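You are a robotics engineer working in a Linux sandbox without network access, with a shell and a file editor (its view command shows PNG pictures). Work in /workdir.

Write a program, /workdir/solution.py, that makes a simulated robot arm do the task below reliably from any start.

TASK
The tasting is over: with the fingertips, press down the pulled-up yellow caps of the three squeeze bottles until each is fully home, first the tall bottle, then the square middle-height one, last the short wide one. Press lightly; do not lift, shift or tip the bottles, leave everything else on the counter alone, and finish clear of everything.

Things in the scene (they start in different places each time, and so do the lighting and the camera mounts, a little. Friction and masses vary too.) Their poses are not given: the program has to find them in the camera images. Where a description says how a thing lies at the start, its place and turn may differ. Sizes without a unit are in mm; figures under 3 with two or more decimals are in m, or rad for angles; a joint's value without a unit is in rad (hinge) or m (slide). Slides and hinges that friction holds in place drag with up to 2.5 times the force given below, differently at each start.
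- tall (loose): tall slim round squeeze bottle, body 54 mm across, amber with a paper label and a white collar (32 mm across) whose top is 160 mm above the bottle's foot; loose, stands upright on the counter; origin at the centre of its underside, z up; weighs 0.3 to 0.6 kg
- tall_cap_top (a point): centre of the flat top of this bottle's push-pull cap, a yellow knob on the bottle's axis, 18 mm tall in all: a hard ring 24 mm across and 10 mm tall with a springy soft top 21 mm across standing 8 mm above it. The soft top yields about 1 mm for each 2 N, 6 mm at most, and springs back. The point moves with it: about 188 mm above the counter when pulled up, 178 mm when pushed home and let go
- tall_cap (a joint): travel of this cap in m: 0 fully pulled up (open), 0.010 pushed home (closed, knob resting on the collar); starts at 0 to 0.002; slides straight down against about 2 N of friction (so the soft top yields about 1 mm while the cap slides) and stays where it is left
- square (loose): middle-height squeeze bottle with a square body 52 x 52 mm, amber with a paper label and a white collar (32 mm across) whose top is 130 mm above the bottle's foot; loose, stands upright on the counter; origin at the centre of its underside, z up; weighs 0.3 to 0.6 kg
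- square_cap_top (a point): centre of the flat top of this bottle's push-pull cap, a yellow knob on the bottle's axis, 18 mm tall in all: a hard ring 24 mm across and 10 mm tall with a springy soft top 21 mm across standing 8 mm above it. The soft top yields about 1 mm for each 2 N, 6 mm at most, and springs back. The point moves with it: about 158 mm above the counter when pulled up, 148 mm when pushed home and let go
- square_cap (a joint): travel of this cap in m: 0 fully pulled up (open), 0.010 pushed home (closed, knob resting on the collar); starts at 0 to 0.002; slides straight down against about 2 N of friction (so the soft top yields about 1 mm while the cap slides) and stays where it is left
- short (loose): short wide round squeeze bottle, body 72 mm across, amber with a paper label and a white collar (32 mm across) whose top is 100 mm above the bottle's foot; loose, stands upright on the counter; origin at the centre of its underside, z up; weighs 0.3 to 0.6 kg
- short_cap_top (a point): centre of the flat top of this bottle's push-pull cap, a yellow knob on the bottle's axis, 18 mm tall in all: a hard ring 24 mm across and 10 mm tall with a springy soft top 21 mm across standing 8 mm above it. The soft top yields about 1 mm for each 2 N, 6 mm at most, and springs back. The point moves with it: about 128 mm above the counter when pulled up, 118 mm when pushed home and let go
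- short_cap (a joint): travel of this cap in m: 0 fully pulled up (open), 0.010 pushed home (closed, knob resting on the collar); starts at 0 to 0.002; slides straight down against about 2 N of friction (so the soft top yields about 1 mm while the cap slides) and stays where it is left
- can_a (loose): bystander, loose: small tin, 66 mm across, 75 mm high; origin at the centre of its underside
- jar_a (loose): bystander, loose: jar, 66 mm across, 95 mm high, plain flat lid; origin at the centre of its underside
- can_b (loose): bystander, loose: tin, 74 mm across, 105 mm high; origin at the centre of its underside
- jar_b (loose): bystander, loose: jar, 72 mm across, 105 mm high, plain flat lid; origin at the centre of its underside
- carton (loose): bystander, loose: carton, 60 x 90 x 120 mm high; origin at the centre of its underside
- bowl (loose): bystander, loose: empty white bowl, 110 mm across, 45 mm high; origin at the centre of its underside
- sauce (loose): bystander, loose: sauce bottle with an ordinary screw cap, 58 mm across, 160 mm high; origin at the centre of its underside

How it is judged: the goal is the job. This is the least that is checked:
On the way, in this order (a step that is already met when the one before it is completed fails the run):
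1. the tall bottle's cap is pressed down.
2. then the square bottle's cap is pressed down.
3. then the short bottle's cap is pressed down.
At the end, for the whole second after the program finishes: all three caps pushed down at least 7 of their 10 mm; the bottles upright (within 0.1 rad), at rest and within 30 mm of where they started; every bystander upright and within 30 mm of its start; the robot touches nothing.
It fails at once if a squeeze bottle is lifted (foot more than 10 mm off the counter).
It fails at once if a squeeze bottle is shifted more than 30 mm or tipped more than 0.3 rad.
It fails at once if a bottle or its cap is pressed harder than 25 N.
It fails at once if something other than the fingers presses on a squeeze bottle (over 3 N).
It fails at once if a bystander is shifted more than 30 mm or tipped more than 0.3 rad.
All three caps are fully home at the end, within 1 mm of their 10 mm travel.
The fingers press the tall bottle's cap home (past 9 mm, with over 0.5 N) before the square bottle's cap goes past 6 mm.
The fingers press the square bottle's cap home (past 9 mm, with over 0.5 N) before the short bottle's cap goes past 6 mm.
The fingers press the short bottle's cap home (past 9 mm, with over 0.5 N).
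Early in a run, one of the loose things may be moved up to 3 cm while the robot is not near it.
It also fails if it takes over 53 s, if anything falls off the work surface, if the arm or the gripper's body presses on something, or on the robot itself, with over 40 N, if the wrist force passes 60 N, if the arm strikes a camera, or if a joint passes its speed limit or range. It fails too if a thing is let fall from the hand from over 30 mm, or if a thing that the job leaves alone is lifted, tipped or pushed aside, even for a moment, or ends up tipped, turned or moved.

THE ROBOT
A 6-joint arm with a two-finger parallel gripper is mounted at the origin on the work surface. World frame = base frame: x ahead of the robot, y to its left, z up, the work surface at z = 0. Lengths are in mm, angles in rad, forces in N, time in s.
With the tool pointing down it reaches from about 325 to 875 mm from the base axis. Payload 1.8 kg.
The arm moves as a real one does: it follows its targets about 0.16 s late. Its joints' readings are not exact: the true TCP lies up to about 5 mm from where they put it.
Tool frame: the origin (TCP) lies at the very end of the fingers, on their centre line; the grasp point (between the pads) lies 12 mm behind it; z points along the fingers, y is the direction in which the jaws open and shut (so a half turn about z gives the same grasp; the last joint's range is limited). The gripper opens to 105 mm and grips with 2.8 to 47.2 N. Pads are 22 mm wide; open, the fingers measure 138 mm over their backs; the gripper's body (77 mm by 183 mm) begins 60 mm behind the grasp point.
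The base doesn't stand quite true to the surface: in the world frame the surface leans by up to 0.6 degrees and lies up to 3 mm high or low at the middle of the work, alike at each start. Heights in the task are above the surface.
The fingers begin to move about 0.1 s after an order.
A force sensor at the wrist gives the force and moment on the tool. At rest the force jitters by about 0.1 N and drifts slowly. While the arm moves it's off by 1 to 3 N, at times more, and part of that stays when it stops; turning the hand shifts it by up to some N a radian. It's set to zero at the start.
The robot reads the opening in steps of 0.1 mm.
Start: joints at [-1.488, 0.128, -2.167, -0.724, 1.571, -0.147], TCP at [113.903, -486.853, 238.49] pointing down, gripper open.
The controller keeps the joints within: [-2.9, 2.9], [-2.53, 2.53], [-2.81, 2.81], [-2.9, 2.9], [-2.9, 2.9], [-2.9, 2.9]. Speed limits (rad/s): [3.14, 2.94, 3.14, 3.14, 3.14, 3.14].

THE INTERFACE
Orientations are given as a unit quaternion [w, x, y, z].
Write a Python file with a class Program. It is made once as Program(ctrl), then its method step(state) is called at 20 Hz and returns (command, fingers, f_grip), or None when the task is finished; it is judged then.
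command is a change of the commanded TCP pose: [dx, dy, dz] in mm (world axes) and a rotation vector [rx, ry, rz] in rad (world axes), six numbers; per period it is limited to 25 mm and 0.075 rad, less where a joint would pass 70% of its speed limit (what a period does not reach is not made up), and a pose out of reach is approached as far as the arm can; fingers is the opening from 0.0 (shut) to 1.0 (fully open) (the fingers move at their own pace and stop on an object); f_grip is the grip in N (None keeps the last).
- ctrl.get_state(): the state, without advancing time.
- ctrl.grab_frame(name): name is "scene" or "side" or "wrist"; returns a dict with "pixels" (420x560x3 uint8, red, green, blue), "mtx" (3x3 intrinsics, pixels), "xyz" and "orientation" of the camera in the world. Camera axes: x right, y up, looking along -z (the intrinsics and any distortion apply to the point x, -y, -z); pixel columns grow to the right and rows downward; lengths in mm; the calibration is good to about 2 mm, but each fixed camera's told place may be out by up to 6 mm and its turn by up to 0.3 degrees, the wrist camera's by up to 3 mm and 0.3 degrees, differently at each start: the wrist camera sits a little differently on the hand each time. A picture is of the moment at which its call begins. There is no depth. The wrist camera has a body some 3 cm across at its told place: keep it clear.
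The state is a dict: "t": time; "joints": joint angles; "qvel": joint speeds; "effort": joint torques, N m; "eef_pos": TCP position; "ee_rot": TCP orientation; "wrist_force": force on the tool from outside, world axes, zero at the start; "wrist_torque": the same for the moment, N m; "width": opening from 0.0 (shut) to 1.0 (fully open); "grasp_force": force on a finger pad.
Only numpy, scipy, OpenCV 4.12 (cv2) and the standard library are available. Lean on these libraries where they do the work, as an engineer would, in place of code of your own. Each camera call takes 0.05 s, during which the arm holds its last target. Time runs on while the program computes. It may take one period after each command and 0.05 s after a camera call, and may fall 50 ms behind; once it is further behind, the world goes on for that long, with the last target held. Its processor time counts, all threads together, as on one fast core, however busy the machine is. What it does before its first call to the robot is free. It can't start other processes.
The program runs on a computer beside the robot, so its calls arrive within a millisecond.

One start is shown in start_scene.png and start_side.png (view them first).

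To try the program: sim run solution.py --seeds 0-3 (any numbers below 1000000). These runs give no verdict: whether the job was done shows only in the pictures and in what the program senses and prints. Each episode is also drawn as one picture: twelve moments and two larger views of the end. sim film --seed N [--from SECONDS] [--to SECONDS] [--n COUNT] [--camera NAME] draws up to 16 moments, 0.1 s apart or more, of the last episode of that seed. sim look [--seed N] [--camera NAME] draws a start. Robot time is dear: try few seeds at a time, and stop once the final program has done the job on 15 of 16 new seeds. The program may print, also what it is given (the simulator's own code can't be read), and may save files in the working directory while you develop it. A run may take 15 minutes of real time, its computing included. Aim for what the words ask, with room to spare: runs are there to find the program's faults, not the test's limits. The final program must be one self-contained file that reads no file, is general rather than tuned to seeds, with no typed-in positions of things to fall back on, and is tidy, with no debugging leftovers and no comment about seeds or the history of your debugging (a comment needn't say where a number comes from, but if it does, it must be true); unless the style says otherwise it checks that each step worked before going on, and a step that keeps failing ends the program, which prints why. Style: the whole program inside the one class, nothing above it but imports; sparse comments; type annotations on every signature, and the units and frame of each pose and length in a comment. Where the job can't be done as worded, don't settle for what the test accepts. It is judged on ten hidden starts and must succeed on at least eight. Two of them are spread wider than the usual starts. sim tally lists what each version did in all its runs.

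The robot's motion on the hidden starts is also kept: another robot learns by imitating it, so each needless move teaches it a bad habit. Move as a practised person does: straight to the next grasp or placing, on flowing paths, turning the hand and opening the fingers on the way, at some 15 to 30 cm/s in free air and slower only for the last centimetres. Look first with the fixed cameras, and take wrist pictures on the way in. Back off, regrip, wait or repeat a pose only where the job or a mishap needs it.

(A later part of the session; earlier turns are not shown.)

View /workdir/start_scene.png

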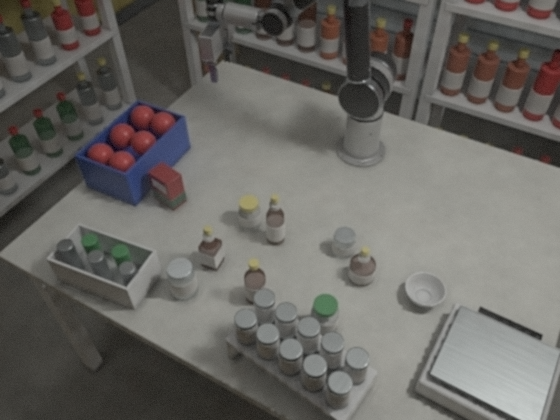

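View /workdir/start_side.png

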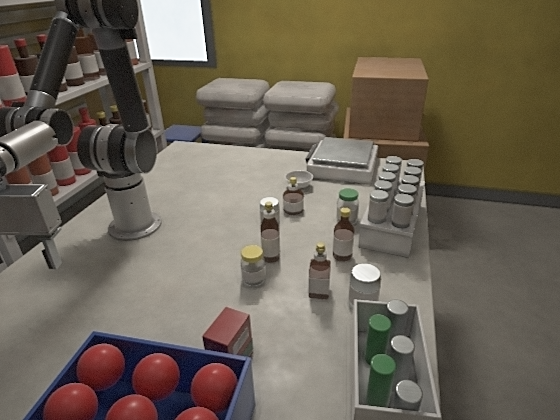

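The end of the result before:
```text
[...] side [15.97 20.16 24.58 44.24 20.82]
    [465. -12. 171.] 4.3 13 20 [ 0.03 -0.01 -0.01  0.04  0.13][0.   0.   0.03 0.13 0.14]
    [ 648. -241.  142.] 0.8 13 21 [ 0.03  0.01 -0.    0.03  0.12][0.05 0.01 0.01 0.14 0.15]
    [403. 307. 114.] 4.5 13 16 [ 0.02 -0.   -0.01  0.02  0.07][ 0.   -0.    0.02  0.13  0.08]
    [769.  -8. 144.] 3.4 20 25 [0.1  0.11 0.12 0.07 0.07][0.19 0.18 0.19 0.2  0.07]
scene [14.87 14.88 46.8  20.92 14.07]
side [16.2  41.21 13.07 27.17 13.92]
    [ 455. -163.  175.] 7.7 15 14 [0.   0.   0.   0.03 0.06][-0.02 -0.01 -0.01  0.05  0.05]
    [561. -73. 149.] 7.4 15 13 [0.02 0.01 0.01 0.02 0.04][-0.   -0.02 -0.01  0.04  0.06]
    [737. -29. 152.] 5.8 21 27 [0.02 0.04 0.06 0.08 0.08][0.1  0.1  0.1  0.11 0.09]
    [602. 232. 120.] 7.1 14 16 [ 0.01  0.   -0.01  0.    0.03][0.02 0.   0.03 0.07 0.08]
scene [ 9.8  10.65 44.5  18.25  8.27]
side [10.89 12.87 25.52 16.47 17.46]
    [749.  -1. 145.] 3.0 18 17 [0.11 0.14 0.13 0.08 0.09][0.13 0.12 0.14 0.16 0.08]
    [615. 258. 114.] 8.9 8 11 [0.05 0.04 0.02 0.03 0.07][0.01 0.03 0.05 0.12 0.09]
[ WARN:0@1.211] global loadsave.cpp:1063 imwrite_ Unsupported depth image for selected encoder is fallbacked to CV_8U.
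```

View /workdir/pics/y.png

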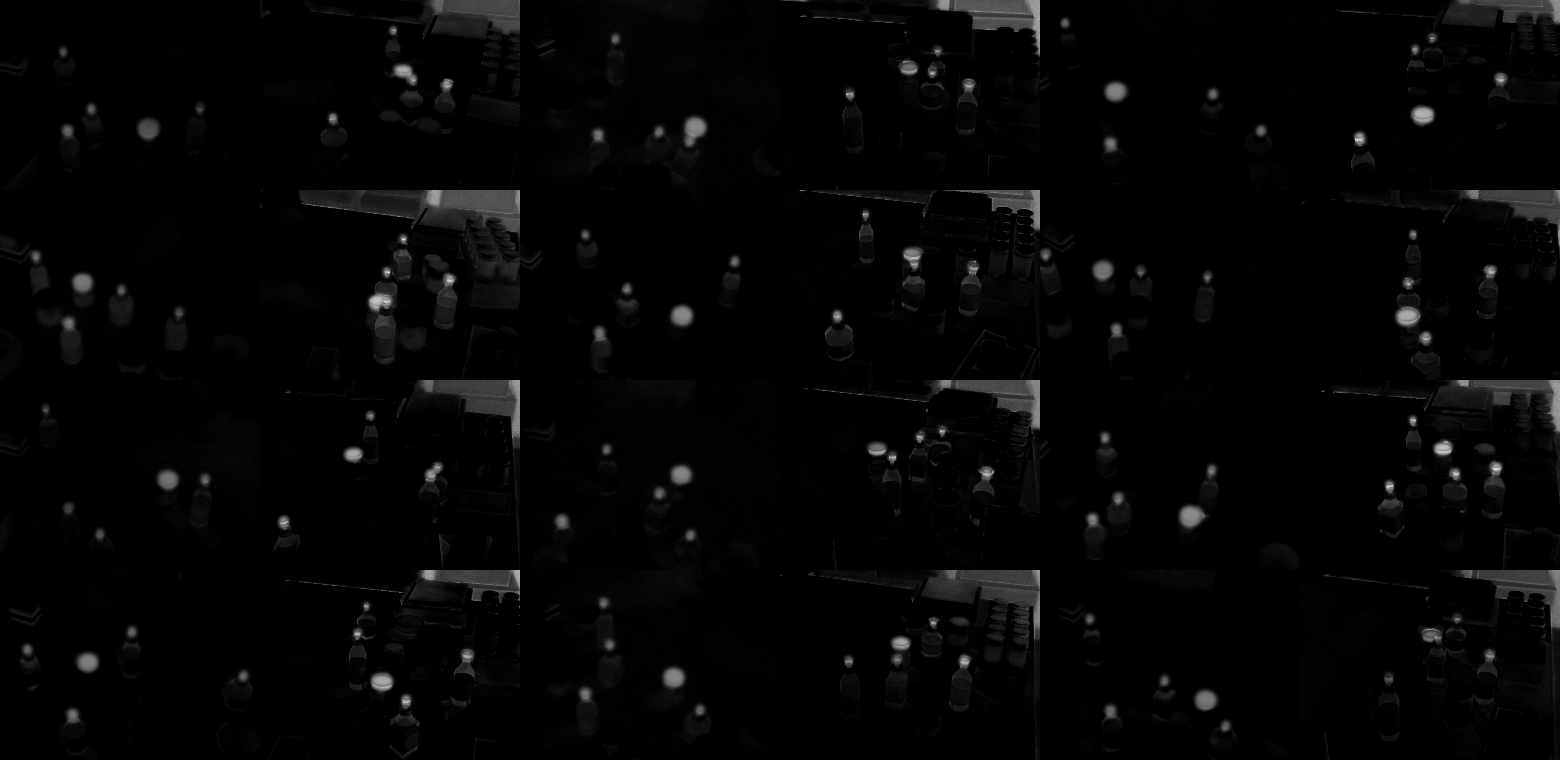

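```bash
cd /workdir; cat > solution.py <<'E'
import itertools
from typing import Generator, Iterator, NamedTuple, Optional

import cv2
import numpy as np
from scipy import ndimage
from scipy.spatial.transform import Rotation


class Program:
    """Presses the three squeeze-bottle caps home with the shut fingertips.

    Units are mm, rad, N and s; positions are in the world frame unless noted.
    """

    ORDER = ("tall", "square", "short")
    # Cap tops at the start, mm above the counter. The sauce bottle is a look-alike.
    CAP_TOP = {"tall": 188.0, "square": 158.0, "short": 128.0, "sauce": 160.0}
    CAP_RIMS = ((10.5, 0.0), (12.0, 8.0), (12.0, 18.0))  # (radius, depth below cap top), mm
    CAP_MIDDLE = 9.0  # mm below the cap top
    CAP_TRAVEL = 10.0  # mm
    CAP_STIFFNESS = 2.0  # N/mm

    PERIOD = 0.05  # s
    UP = np.array([0.0, 0.0, 1.0])  # world axis
    INNER_REACH = 350.0  # mm from the base axis
    CLEARANCE = 35.0  # mm over the highest cap while travelling
    STANDOFF = 14.0  # mm over the cap top where the slow press begins
    CRUISE = 270.0  # mm/s
    CREEP = 22.0  # mm/s
    HOME_FORCE = 9.0  # N, well above the caps' friction

    class View(NamedTuple):
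        origin: np.ndarray  # camera centre, mm, world
        matrix: np.ndarray  # world direction to homogeneous pixel
        yellow: np.ndarray
        amber: np.ndarray

    class Spot(NamedTuple):
        camera: int
        pixel: tuple[int, int]  # column, row
        ray: np.ndarray  # unit vector, world
        cost: float

    class Guess(NamedTuple):
        cost: float
        top: np.ndarray  # cap top, mm, world
        spots: frozenset

    class Failure(Exception):
        pass

    def __init__(self, ctrl: object) -> None:
        self.ctrl = ctrl
        self.state = ctrl.get_state()
        self.position = np.array(self.state["eef_pos"])  # commanded TCP, mm, world
        self.rotation = Rotation.from_quat(self.state["ee_rot"], scalar_first=True)  # tool to world
        self.caps: dict[str, np.ndarray] = {}  # cap tops, mm, world
        self.commands = self.job()

    def step(self, state: dict) -> Optional[tuple[np.ndarray, float, float]]:
        self.state = state
        command = next(self.commands, None)
        return None if command is None else (command, 0.0, 10.0)

    def job(self) -> Iterator[np.ndarray]:
        try:
            self.caps = self.survey()
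            for name in self.ORDER:
                yield from self.approach(name)
                yield from self.press(name)
        except self.Failure as failure:
            print(f"Stopped: {failure}")
        yield from self.lift(50.0)

    # Vision

    def look(self, camera: str) -> View:
        frame = self.ctrl.grab_frame(camera)
        image = frame["pixels"].astype(np.float32)
        rows, columns = image.shape[:2]
        band = slice(0, rows // 2, 4) if camera == "wrist" else slice(rows // 3, 3 * rows // 4, 4)
        counter = np.median(image[band, columns // 4:3 * columns // 4:4], axis=(0, 1))
        red, green, blue = cv2.split(image / np.maximum(counter, 1.0))
        turn = Rotation.from_quat(frame["orientation"], scalar_first=True).as_matrix()
        return self.View(
            origin=np.asarray(frame["xyz"]),
            matrix=frame["mtx"] @ np.diag([1.0, -1.0, -1.0]) @ turn.T,
            yellow=(np.minimum(red, green) - blue) / (np.maximum(red, green) + 0.15),
            amber=(red - green) / (red + 0.1),
        )

    @staticmethod
    def project(view: View, points: np.ndarray) -> np.ndarray:
        """Pixels (column, row) of points in mm, world."""
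        pixels = (points - view.origin) @ view.matrix.T
        return pixels[..., :2] / pixels[..., 2:]

    @staticmethod
    def ray(view: View, pixel: np.ndarray) -> np.ndarray:
        direction = np.linalg.solve(view.matrix, [*pixel, 1.0])
        return direction / np.linalg.norm(direction)

    @staticmethod
    def at_height(view: View, ray: np.ndarray, height: float) -> np.ndarray:
        """Point of a ray at the given z; mm, world."""
        return view.origin + ray * (height - view.origin[2]) / min(ray[2], -1e-6)

    @staticmethod
    def circle(radius: float) -> np.ndarray:
        angles = np.linspace(0.0, 2 * np.pi, 24, endpoint=False)
        return radius * np.column_stack([np.cos(angles), np.sin(angles), np.zeros_like(angles)])

    @staticmethod
    def sample(image: np.ndarray, pixels: np.ndarray) -> np.ndarray:
        return ndimage.map_coordinates(image, pixels.T[::-1], order=1)

    def spots(self, camera: int, view: View) -> list[Spot]:
        """Small yellow spots within reach; the cost grows as they look less like a cap."""
        smooth = cv2.GaussianBlur(view.yellow - 0.7 * np.maximum(view.amber - 0.1, 0.0), None, 1.5)
        relief = smooth - cv2.GaussianBlur(smooth, None, 4.0)
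        peaks = (relief == cv2.dilate(relief, np.ones((5, 5)))) & (relief > 0.04) & (smooth > 0.08)
        found = []
        for pixel in np.argwhere(peaks)[:, ::-1]:
            ray = self.ray(view, pixel)
            point = self.at_height(view, ray, self.CAP_TOP["square"])
            if point[0] < 100.0 or not 250.0 < np.hypot(*point[:2]) < 930.0:
                continue
            scale = np.linalg.norm(self.project(view, point + np.cross(ray, self.UP) / np.hypot(*ray[:2])) - pixel)  # px/mm
            around = self.sample(smooth, pixel + self.circle(22.0 * scale)[:, :2])
            peak = smooth[pixel[1], pixel[0]]
            cost = 6.0 * np.mean(around > 0.6 * peak) + 20.0 * max(0.15 - peak, 0.0)
            found.append(self.Spot(camera, tuple(pixel), ray, cost))
        return sorted(found, key=lambda spot: spot.cost)[:12]

    def neck_cost(self, name: str, sightings: list[tuple[View, np.ndarray]]) -> float:
        """Squeeze bottles have a white collar over an amber shoulder; the sauce bottle is all amber."""
        neck = shoulder = 0.0
        for view, middle in sightings:
            depths = np.array([24.0, 27.0, 30.0, 48.0, 54.0, 60.0])  # mm below the cap's middle
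            amber = self.sample(view.amber, self.project(view, middle - np.outer(depths, self.UP)))
            neck += amber[:3].mean() / len(sightings)
            shoulder += amber[3:].mean() / len(sightings)
        bare = np.clip((neck / max(shoulder, 0.02) - 0.3) / 0.6, 0.0, 1.0)
        return 6.0 * (1.0 - bare if name == "sauce" else bare) + 150.0 * max(0.05 - shoulder, 0.0)

    def guesses(self, name: str, views: list[View], spots: list[list[Spot]]) -> list[Guess]:
        """Likeliest places of one cap, from pairs of spots and from spots seen only once."""
        height = self.CAP_TOP[name] - self.CAP_MIDDLE  # mm, world z
        found = []

        def add(cost: float, middles: list[np.ndarray], used: tuple) -> None:
            cost += sum(spot.cost for spot in used) + self.neck_cost(name, list(zip(views, middles)))
            top = np.append(np.mean(middles, axis=0)[:2], self.CAP_TOP[name])
            found.append(self.Guess(cost, top, frozenset(spot[:2] for spot in used)))

        for first, second in itertools.product(*spots):
            rays = np.column_stack([first.ray, -second.ray])
            ranges = np.linalg.lstsq(rays, views[1].origin - views[0].origin, rcond=None)[0]
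            middles = [views[0].origin + ranges[0] * first.ray, views[1].origin + ranges[1] * second.ray]
            miss = np.linalg.norm(middles[0] - middles[1])  # mm
            rise = (middles[0][2] + middles[1][2]) / 2 - height  # mm
            if miss < 22.0 and abs(rise) < 22.0:
                add((miss / 10.0) ** 2 + (rise / 8.0) ** 2, middles, (first, second))
        for spot in itertools.chain(*spots):
            middle = self.at_height(views[spot.camera], spot.ray, height)
            other = views[1 - spot.camera]
            merged = self.sample(other.yellow, self.project(other, middle + self.circle(8.0))).max() > 0.15
            add(spot.cost + (5.0 if merged else 9.0), [middle, middle], (spot,))
        return sorted(found, key=lambda guess: guess.cost)[:6]

    def survey(self) -> dict[str, np.ndarray]:
        """Cap tops (mm, world) that together explain both fixed cameras best."""
        for _ in range(3):
            views = [self.look("scene"), self.look("side")]
            spots = [self.spots(index, view) for index, view in enumerate(views)]
            options = [self.guesses(name, views, spots) for name in self.CAP_TOP]
            options[-1].append(self.Guess(10.0, np.zeros(3), frozenset()))  # the sauce may be unseen
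            for choice in sorted(itertools.product(*options), key=lambda c: sum(g.cost for g in c)):
                distinct = all(
                    not a.spots & b.spots and np.linalg.norm((a.top - b.top)[:2]) > 45.0
                    for a, b in itertools.combinations(choice, 2)
                )
                if distinct and all(guess.cost < 16.0 for guess in choice):
                    return {name: guess.top for name, guess in zip(self.ORDER, choice)}
        raise self.Failure("the fixed cameras do not show three squeeze bottles")

    def outline(self, view: View, top: np.ndarray) -> np.ndarray:
        rims = [top - depth * self.UP + self.circle(radius) for radius, depth in self.CAP_RIMS]
        return cv2.convexHull(self.project(view, np.vstack(rims)).astype(np.float32))[:, 0]

    def refine(self, name: str) -> bool:
        """Updates a cap's place by matching its silhouette in a wrist picture."""
        view = self.look("wrist")
        top = self.caps[name]
        outline = self.outline(view, top)
        corner = outline.min(axis=0) - 8.0  # px
        width, height = np.ceil(outline.max(axis=0) + 8.0 - corner).astype(int)
        template = np.zeros((height, width), np.uint8)
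        cv2.fillConvexPoly(template, np.rint((outline - corner) * 16).astype(np.int32), 255, cv2.LINE_8, 4)
        mask = np.clip((view.yellow - 0.12) / 0.15 * 255, 0, 255).astype(np.uint8)
        match = cv2.matchTemplate(mask, template, cv2.TM_CCOEFF_NORMED)
        anchor = self.project(view, top) - corner  # px, the cap top within the template
        found = []
        for row, column in np.argwhere((match == cv2.dilate(match, np.ones((15, 15)))) & (match > 0.7)):
            point = self.at_height(view, self.ray(view, anchor + (column, row)), top[2])
            shift = np.linalg.norm(point - top)  # mm
            if shift < 48.0:
                found.append((match[row, column] - shift / 300.0, point))
        if found:
            self.caps[name] = max(found, key=lambda item: item[0])[1]
        return bool(found)

    # Motion

    @staticmethod
    def ease(time: float, duration: float, ramp: float = 0.45) -> float:
        """Progress from 0 to 1 at even speed, with smooth ramps at both ends; times in s."""
        ramp = min(ramp, duration / 2)
        near = float(np.clip(min(time, duration - time), 0.0, None))
        covered = near - ramp / 2 if near > ramp else (near - ramp / np.pi * np.sin(np.pi * near / ramp)) / 2
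        share = covered / (duration - ramp)
        return share if time < duration / 2 else 1.0 - share

    def command(self, position: np.ndarray, yaw: Optional[float] = None) -> np.ndarray:
        """One period's step towards a TCP position (mm, world) and heading of the tool's x axis."""
        move = position - self.position
        move *= min(1.0, 24.0 / max(np.linalg.norm(move), 1e-9))
        turn = np.zeros(3)
        if yaw is not None:
            turn = (Rotation.from_euler("xz", [np.pi, yaw]) * self.rotation.inv()).as_rotvec()
            turn *= min(1.0, 0.07 / max(np.linalg.norm(turn), 1e-9))
        self.position = self.position + move
        self.rotation = Rotation.from_rotvec(turn) * self.rotation
        return np.concatenate([move, turn])

    def heading(self, name: str) -> float:
        """Yaw (rad, world) nearest to radial that keeps the gripper's body off much taller caps."""
        top = self.caps[name]
        turns = np.linspace(-1.5, 1.5, 31)
        yaws = np.arctan2(top[1], top[0]) + turns
        cost = np.abs(turns)
        for other in self.caps.values():
            if other[2] > top[2] + 35.0:
                offset = Rotation.from_euler("z", -yaws).apply(other - top)[:, :2]  # mm, along the hand's axes
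                gap = (np.abs(offset) - (38.5, 91.5)).max(axis=1)  # mm
                cost += np.maximum(25.0 - gap, 0.0)
        return float(yaws[np.argmin(cost)])

    def approach(self, name: str) -> Iterator[np.ndarray]:
        """One arc up, across and down to the standoff, corrected by wrist pictures on the way."""
        start, aim = self.position.copy(), self.caps[name].copy()  # mm, world
        axis = self.rotation.apply([1.0, 0.0, 0.0])
        start_yaw, end_yaw = np.arctan2(axis[1], axis[0]), self.heading(name)
        ceiling = max(start[2], max(top[2] for top in self.caps.values()) + self.CLEARANCE)  # mm, world z
        rise, drop = ceiling - start[2], ceiling - aim[2] - self.STANDOFF  # mm

        # The path bows outwards (mm) where the straight line would pass too near the base.
        shares = np.linspace(0.15, 0.85, 15)
        line = start[:2] + np.outer(shares, (aim - start)[:2])
        bow = np.max((self.INNER_REACH - np.linalg.norm(line, axis=1)) / (4 * shares * (1 - shares)))
        outwards = line[np.argmin(np.linalg.norm(line, axis=1))]
        bow = max(bow, 0.0) * outwards / np.linalg.norm(outwards)

        rise_time, drop_time = 0.35 + rise / self.CRUISE, 0.45 + drop / self.CRUISE
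        leave = 0.5 * rise_time if rise > 1.0 else 0.0
        cross_time = 0.45 + max(np.linalg.norm((aim - start)[:2]) / self.CRUISE, 0.4)
        sink = leave + cross_time - 0.35
        pictures = [sink - 0.2, sink + 0.15, sink + 0.35]
        time, seen = 0.0, False
        while time < sink + drop_time - 0.1:
            time += self.PERIOD
            if pictures and time >= pictures[0]:
                pictures.pop(0)
                seen |= self.refine(name)
            aim += 0.3 * (self.caps[name] - aim)
            share = self.ease(time - leave, cross_time)
            across = start[:2] + share * (aim - start)[:2] + 4 * share * (1 - share) * bow
            height = start[2] + rise * self.ease(time, rise_time) - drop * self.ease(time - sink, drop_time)
            yield self.command(np.append(across, height), start_yaw + share * (end_yaw - start_yaw))
        if not seen:
            raise self.Failure(f"the wrist camera does not show the {name} bottle's cap")

    def press(self, name: str) -> Iterator[np.ndarray]:
        top = self.caps[name]
        zero = []
        while True:
            fz = self.state["wrist_force"][2]
            z = self.state["eef_pos"][2]
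            if z > top[2] + 8 or not zero:
                zero.append(fz)
            force = fz - np.mean(zero[-3:])
            if force > self.HOME_FORCE:
                break
            if z < top[2] - 28:
                raise self.Failure("missed")
            speed = np.clip(3.0 * (self.HOME_FORCE + 1.5 - force), 3.0, self.CREEP)
            yield self.command(np.append(top[:2], self.position[2] - speed * self.PERIOD))
        top[2] -= self.CAP_TRAVEL

    def lift(self, rise: float) -> Iterator[np.ndarray]:
        start = self.position.copy()
        duration = 0.35 + rise / self.CRUISE
        for time in np.arange(self.PERIOD, duration + 0.15, self.PERIOD):
            yield self.command(start + rise * self.ease(time, duration) * self.UP)
E
cat > devtail.py <<'E'

import pickle as _pk, time as _tm
_Base=Program
class _C:
    def __init__(s,c): s.c=c; s.fr=[]
    def get_state(s): return s.c.get_state()
    def grab_frame(s,n):
        f=s.c.grab_frame(n); s.fr.append((n,s.p.state,f,{k:v.copy() for k,v in s.p.caps.items()},getattr(s.p,'cur',None))); return f
class Program(_Base):
    def __init__(s,c):
        w=_C(c); w.p=s; super().__init__(w); s.log=[]; s.ph=''
    def refine(s,name):
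        s.cur=name; a=s.caps[name].copy(); r=super().refine(name)
        print(' ref',name,round(s.state['t'],2),r,(s.caps[name]-a).round(1)[:2],'rel',(s.state['eef_pos']-a).round()); return r
    def press(s,name):
        s.ph=name; r=yield from super().press(name); s.ph=''
        print('press',name,r,round(s.state['t'],2),'at',s.caps[name].round(),'rel',(s.state['eef_pos']-s.caps[name]).round(1)); return r
    def step(s,st):
        r=super().step(st); s.log.append((st,s.position.copy(),s.ph))
        if r is None:
            k=int(s.ctrl.fr[0][2]['xyz'][0]*1000); print('key',k)
            for n in('scene','side','wrist'): s.ctrl.grab_frame(n)
            _pk.dump((s.log,s.ctrl.fr,s.caps),open(f'/workdir/d/r_{k}.pkl','wb'))
        return r
E
cat > t2.py <<'E'
import pickle,glob,cv2,numpy as np,time
from solution import Program
np.set_printoptions(precision=1,suppress=True,linewidth=200)
class C:
    def __init__(s,st,F): s.st=st;s.F=F
    def get_state(s): return s.st
    def grab_frame(s,n): return s.F[n]
if __name__=='__main__':
  ims=[]
  for fn in sorted(glob.glob('d/s_*.pkl')):
    st,F=pickle.load(open(fn,'rb')); p=Program(C(st,F)); t=time.process_time(); caps=p.survey(); t=time.process_time()-t
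    V=[p.look('scene'),p.look('side')]; S=[p.spots(i,v) for i,v in enumerate(V)]
    print(fn,round(t,3),[len(s) for s in S])
    for n in p.CAP_TOP: print('  ',n,caps.get(n),[(round(float(g.cost),1),len(g.spots),g.top[:2].round().tolist()) for g in p.guesses(n,V,S)[:4]])
    im=F['scene']['pixels'][...,::-1].copy()
    for n,c in zip(caps,[(0,0,255),(0,255,0),(255,0,0)]): cv2.circle(im,tuple(p.project(V[0],caps[n]).astype(int).tolist()),8,c)
    ims.append(cv2.resize(im[140:320,160:430],None,fx=2,fy=2))
  cv2.imwrite('pics/y.png',np.vstack([np.hstack(ims[i:i+3]) for i in range(0,12,3)]))
E
python3 t2.py
```

View /workdir/pics/y.png

```text
d/s_66807869.pkl 0.051 [5, 6]
   tall [489.  250.7 188. ] [(0.8, 2, [489.0, 251.0]), (6.2, 1, [492.0, 251.0]), (9.0, 1, [489.0, 248.0]), (9.8, 1, [636.0, 8.0])]
   square [612.9  -7.8 158. ] [(1.6, 2, [613.0, -8.0]), (5.0, 1, [615.0, -5.0]), (6.3, 2, [711.0, -20.0]), (7.0, 1, [616.0, -19.0])]
   short [ 443.8 -213.3  128. ] [(0.6, 2, [444.0, -213.0]), (5.0, 1, [447.0, -220.0]), (6.5, 1, [447.0, -210.0]), (9.0, 1, [455.0, 386.0])]
   sauce None [(0.3, 2, [711.0, -20.0]), (5.0, 1, [708.0, -21.0]), (5.0, 1, [713.0, -22.0]), (8.0, 2, [613.0, -8.0])]
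d/s_68531019.pkl 0.05 [7, 10]
   tall [ 437.7 -154.2  188. ] [(0.2, 2, [438.0, -154.0]), (5.0, 1, [441.0, -152.0]), (5.0, 1, [439.0, -159.0]), (9.0, 1, [620.0, 133.0])]
   square [615.3 193.4 158. ] [(1.7, 2, [615.0, 193.0]), (5.0, 1, [612.0, 195.0]), (6.2, 2, [728.0, -12.0]), (7.5, 2, [608.0, 188.0])]
   short [612.9 101.9 128. ] [(0.3, 2, [613.0, 102.0]), (5.0, 1, [617.0, 103.0]), (6.6, 1, [611.0, 100.0]), (9.0, 1, [605.0, 257.0])]
   sauce None [(0.1, 2, [728.0, -12.0]), (5.0, 1, [726.0, -12.0]), (5.0, 1, [729.0, -12.0]), (7.8, 2, [615.0, 193.0])]
d/s_69579671.pkl 0.047 [6, 9]
   tall [ 472.4 -368.   188. ] [(0.5, 2, [472.0, -368.0]), (5.0, 1, [477.0, -375.0]), (5.1, 2, [526.0, 144.0]), (5.6, 1, [474.0, -365.0])]
   square [480.3 130.5 158. ] [(0.1, 2, [480.0, 131.0]), (5.0, 1, [482.0, 131.0]), (5.0, 1, [482.0, 124.0]), (6.3, 2, [753.0, -19.0])]
   short [505.4 282.9 128. ] [(0.0, 2, [505.0, 283.0]), (5.0, 1, [505.0, 283.0]), (5.0, 1, [507.0, 280.0]), (9.0, 1, [468.0, 183.0])]
   sauce None [(0.3, 2, [753.0, -19.0]), (5.0, 1, [755.0, -25.0]), (5.3, 1, [751.0, -18.0]), (6.4, 2, [480.0, 131.0])]
d/s_69909822.pkl 0.047 [6, 9]
   tall [ 602.4 -207.9  188. ] [(2.1, 2, [602.0, -208.0]), (5.0, 1, [609.0, -204.0]), (8.0, 1, [602.0, -214.0]), (9.0, 1, [563.0, 140.0])]
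   square [550.7 209.1 158. ] [(0.4, 2, [551.0, 209.0]), (5.0, 1, [551.0, 205.0]), (5.4, 1, [554.0, 210.0]), (6.2, 2, [729.0, -17.0])]
   short [542.5  29.5 128. ] [(0.1, 2, [542.0, 29.0]), (5.0, 1, [545.0, 31.0]), (5.1, 1, [543.0, 25.0]), (9.0, 1, [567.0, -242.0])]
   sauce None [(0.1, 2, [729.0, -17.0]), (5.0, 1, [589.0, -222.0]), (5.0, 1, [728.0, -17.0]), (5.0, 1, [731.0, -18.0])]
d/s_70306403.pkl 0.04 [6, 10]
   tall [382.  208.2 188. ] [(0.5, 2, [382.0, 208.0]), (5.0, 1, [388.0, 210.0]), (5.0, 1, [385.0, 198.0]), (9.0, 1, [510.0, -201.0])]
   square [595.1 -11.6 158. ] [(3.1, 2, [595.0, -12.0]), (5.0, 1, [600.0, -7.0]), (6.1, 2, [592.0, -7.0]), (7.0, 2, [760.0, 12.0])]
   short [ 452.1 -247.2  128. ] [(2.4, 2, [452.0, -247.0]), (5.1, 1, [461.0, -239.0]), (7.8, 2, [595.0, -12.0]), (9.0, 1, [333.0, 194.0])]
   sauce None [(1.8, 2, [758.0, 5.0]), (5.0, 1, [754.0, 8.0]), (6.9, 2, [760.0, 12.0]), (7.0, 2, [602.0, -3.0])]
d/s_71219258.pkl 0.061 [8, 9]
   tall [466.8 129.  188. ] [(0.2, 2, [467.0, 129.0]), (5.0, 1, [468.0, 129.0]), (5.0, 1, [463.0, 136.0]), (9.0, 1, [643.0, -286.0])]
   square [ 618.7 -311.1  158. ] [(0.3, 2, [619.0, -311.0]), (5.0, 1, [623.0, -308.0]), (5.0, 1, [619.0, -315.0]), (6.2, 2, [729.0, 13.0])]
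   short [504.8 -62.  128. ] [(0.0, 2, [505.0, -62.0]), (5.0, 1, [505.0, -62.0]), (5.0, 1, [504.0, -60.0]), (9.0, 1, [418.0, 108.0])]
   sauce None [(0.1, 2, [729.0, 13.0]), (1.0, 2, [727.0, 9.0]), (5.0, 1, [722.0, 7.0]), (5.0, 1, [730.0, 13.0])]
d/s_71653231.pkl 0.05 [7, 7]
   tall [456.  216.7 188. ] [(1.4, 2, [456.0, 217.0]), (5.0, 1, [467.0, 219.0]), (6.8, 2, [717.0, -46.0]), (9.0, 1, [459.0, 201.0])]
   square [ 405.2 -339.6  158. ] [(3.0, 2, [405.0, -340.0]), (6.3, 2, [717.0, -46.0]), (7.2, 2, [456.0, 217.0]), (8.0, 2, [703.0, -57.0])]
   short [710.9  42.5 128. ] [(3.2, 2, [711.0, 42.0]), (5.2, 1, [721.0, 46.0]), (7.0, 2, [405.0, -340.0]), (9.0, 1, [423.0, 330.0])]
   sauce None [(2.5, 2, [703.0, -57.0]), (8.1, 1, [711.0, -53.0]), (9.0, 2, [717.0, -46.0]), (9.7, 2, [405.0, -340.0])]
d/s_72243080.pkl 0.05 [7, 7]
   tall [542.5 -86.8 188. ] [(0.9, 2, [542.0, -87.0]), (5.0, 1, [539.0, -86.0]), (5.0, 1, [548.0, -96.0]), (9.0, 1, [591.0, 38.0])]
   square [576.2 103.8 158. ] [(0.4, 2, [576.0, 104.0]), (5.0, 1, [573.0, 104.0]), (5.0, 1, [580.0, 98.0]), (7.5, 2, [785.0, -63.0])]
   short [629.7 227.1 128. ] [(0.7, 2, [630.0, 227.0]), (5.0, 1, [625.0, 227.0]), (5.0, 1, [634.0, 222.0]), (9.0, 1, [569.0, 158.0])]
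   sauce None [(1.6, 2, [785.0, -63.0]), (5.0, 1, [790.0, -71.0]), (5.8, 1, [779.0, -62.0]), (6.6, 2, [576.0, 104.0])]
d/s_73353469.pkl 0.062 [8, 9]
   tall [490.6 153.6 188. ] [(1.0, 2, [491.0, 154.0]), (5.0, 1, [498.0, 156.0]), (5.0, 1, [494.0, 139.0]), (9.0, 1, [542.0, -147.0])]
   square [ 506.6 -172.3  158. ] [(2.4, 2, [507.0, -172.0]), (5.0, 1, [518.0, -165.0]), (6.5, 2, [761.0, -42.0]), (9.0, 1, [477.0, 202.0])]
   short [654.5 -31.8 128. ] [(2.3, 2, [654.0, -32.0]), (5.0, 1, [664.0, -26.0]), (5.0, 1, [655.0, -49.0]), (5.2, 2, [507.0, -172.0])]
   sauce None [(0.8, 2, [761.0, -42.0]), (5.7, 1, [763.0, -54.0]), (7.4, 1, [762.0, -39.0]), (9.2, 2, [507.0, -172.0])]
d/s_75016154.pkl 0.058 [7, 12]
   tall [465.7 -12.1 188. ] [(1.1, 2, [466.0, -12.0]), (5.0, 1, [471.0, -9.0]), (9.0, 1, [672.0, -217.0]), (9.0, 1, [472.0, -28.0])]
   square [ 648.6 -241.1  158. ] [(0.9, 2, [649.0, -241.0]), (5.0, 1, [651.0, -252.0]), (5.1, 1, [652.0, -236.0]), (6.4, 2, [767.0, -10.0])]
   short [402.8 307.9 128. ] [(0.7, 2, [403.0, 308.0]), (5.0, 1, [405.0, 309.0]), (9.0, 1, [409.0, 292.0]), (9.0, 1, [438.0, 81.0])]
   sauce None [(0.7, 2, [767.0, -10.0]), (5.0, 1, [768.0, -8.0]), (5.0, 1, [769.0, -22.0]), (7.5, 2, [649.0, -241.0])]
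d/s_76122975.pkl 0.045 [6, 8]
   tall [ 457.2 -162.8  188. ] [(0.5, 2, [457.0, -163.0]), (5.0, 1, [464.0, -160.0]), (5.2, 1, [455.0, -164.0]), (10.5, 1, [618.0, 116.0])]
   square [561.3 -72.8 158. ] [(0.6, 2, [561.0, -73.0]), (5.0, 1, [566.0, -72.0]), (5.0, 1, [557.0, -70.0]), (5.6, 2, [736.0, -32.0])]
   short [602.  230.6 128. ] [(0.4, 2, [602.0, 231.0]), (5.0, 1, [606.0, 231.0]), (5.3, 1, [599.0, 234.0]), (12.7, 1, [545.0, -24.0])]
   sauce None [(0.5, 2, [736.0, -32.0]), (5.7, 1, [737.0, -32.0]), (5.8, 1, [735.0, -31.0]), (6.7, 2, [561.0, -73.0])]
d/s_79354910.pkl 0.05 [7, 8]
   tall [ 530.5 -224.8  188. ] [(2.0, 2, [530.0, -225.0]), (7.5, 2, [636.0, 86.0]), (9.0, 1, [540.0, -217.0]), (9.5, 1, [661.0, 272.0])]
   square [588.1  62.  158. ] [(3.3, 2, [588.0, 62.0]), (5.0, 1, [597.0, 65.0]), (6.2, 2, [748.0, -4.0]), (6.3, 2, [530.0, -225.0])]
   short [614.3 258.6 128. ] [(0.9, 2, [614.0, 259.0]), (5.0, 1, [621.0, 260.0]), (9.0, 1, [493.0, -258.0]), (9.3, 1, [613.0, 251.0])]
   sauce None [(0.5, 2, [748.0, -4.0]), (5.0, 1, [749.0, -1.0]), (5.0, 1, [750.0, -13.0]), (8.3, 2, [620.0, 192.0])]
```

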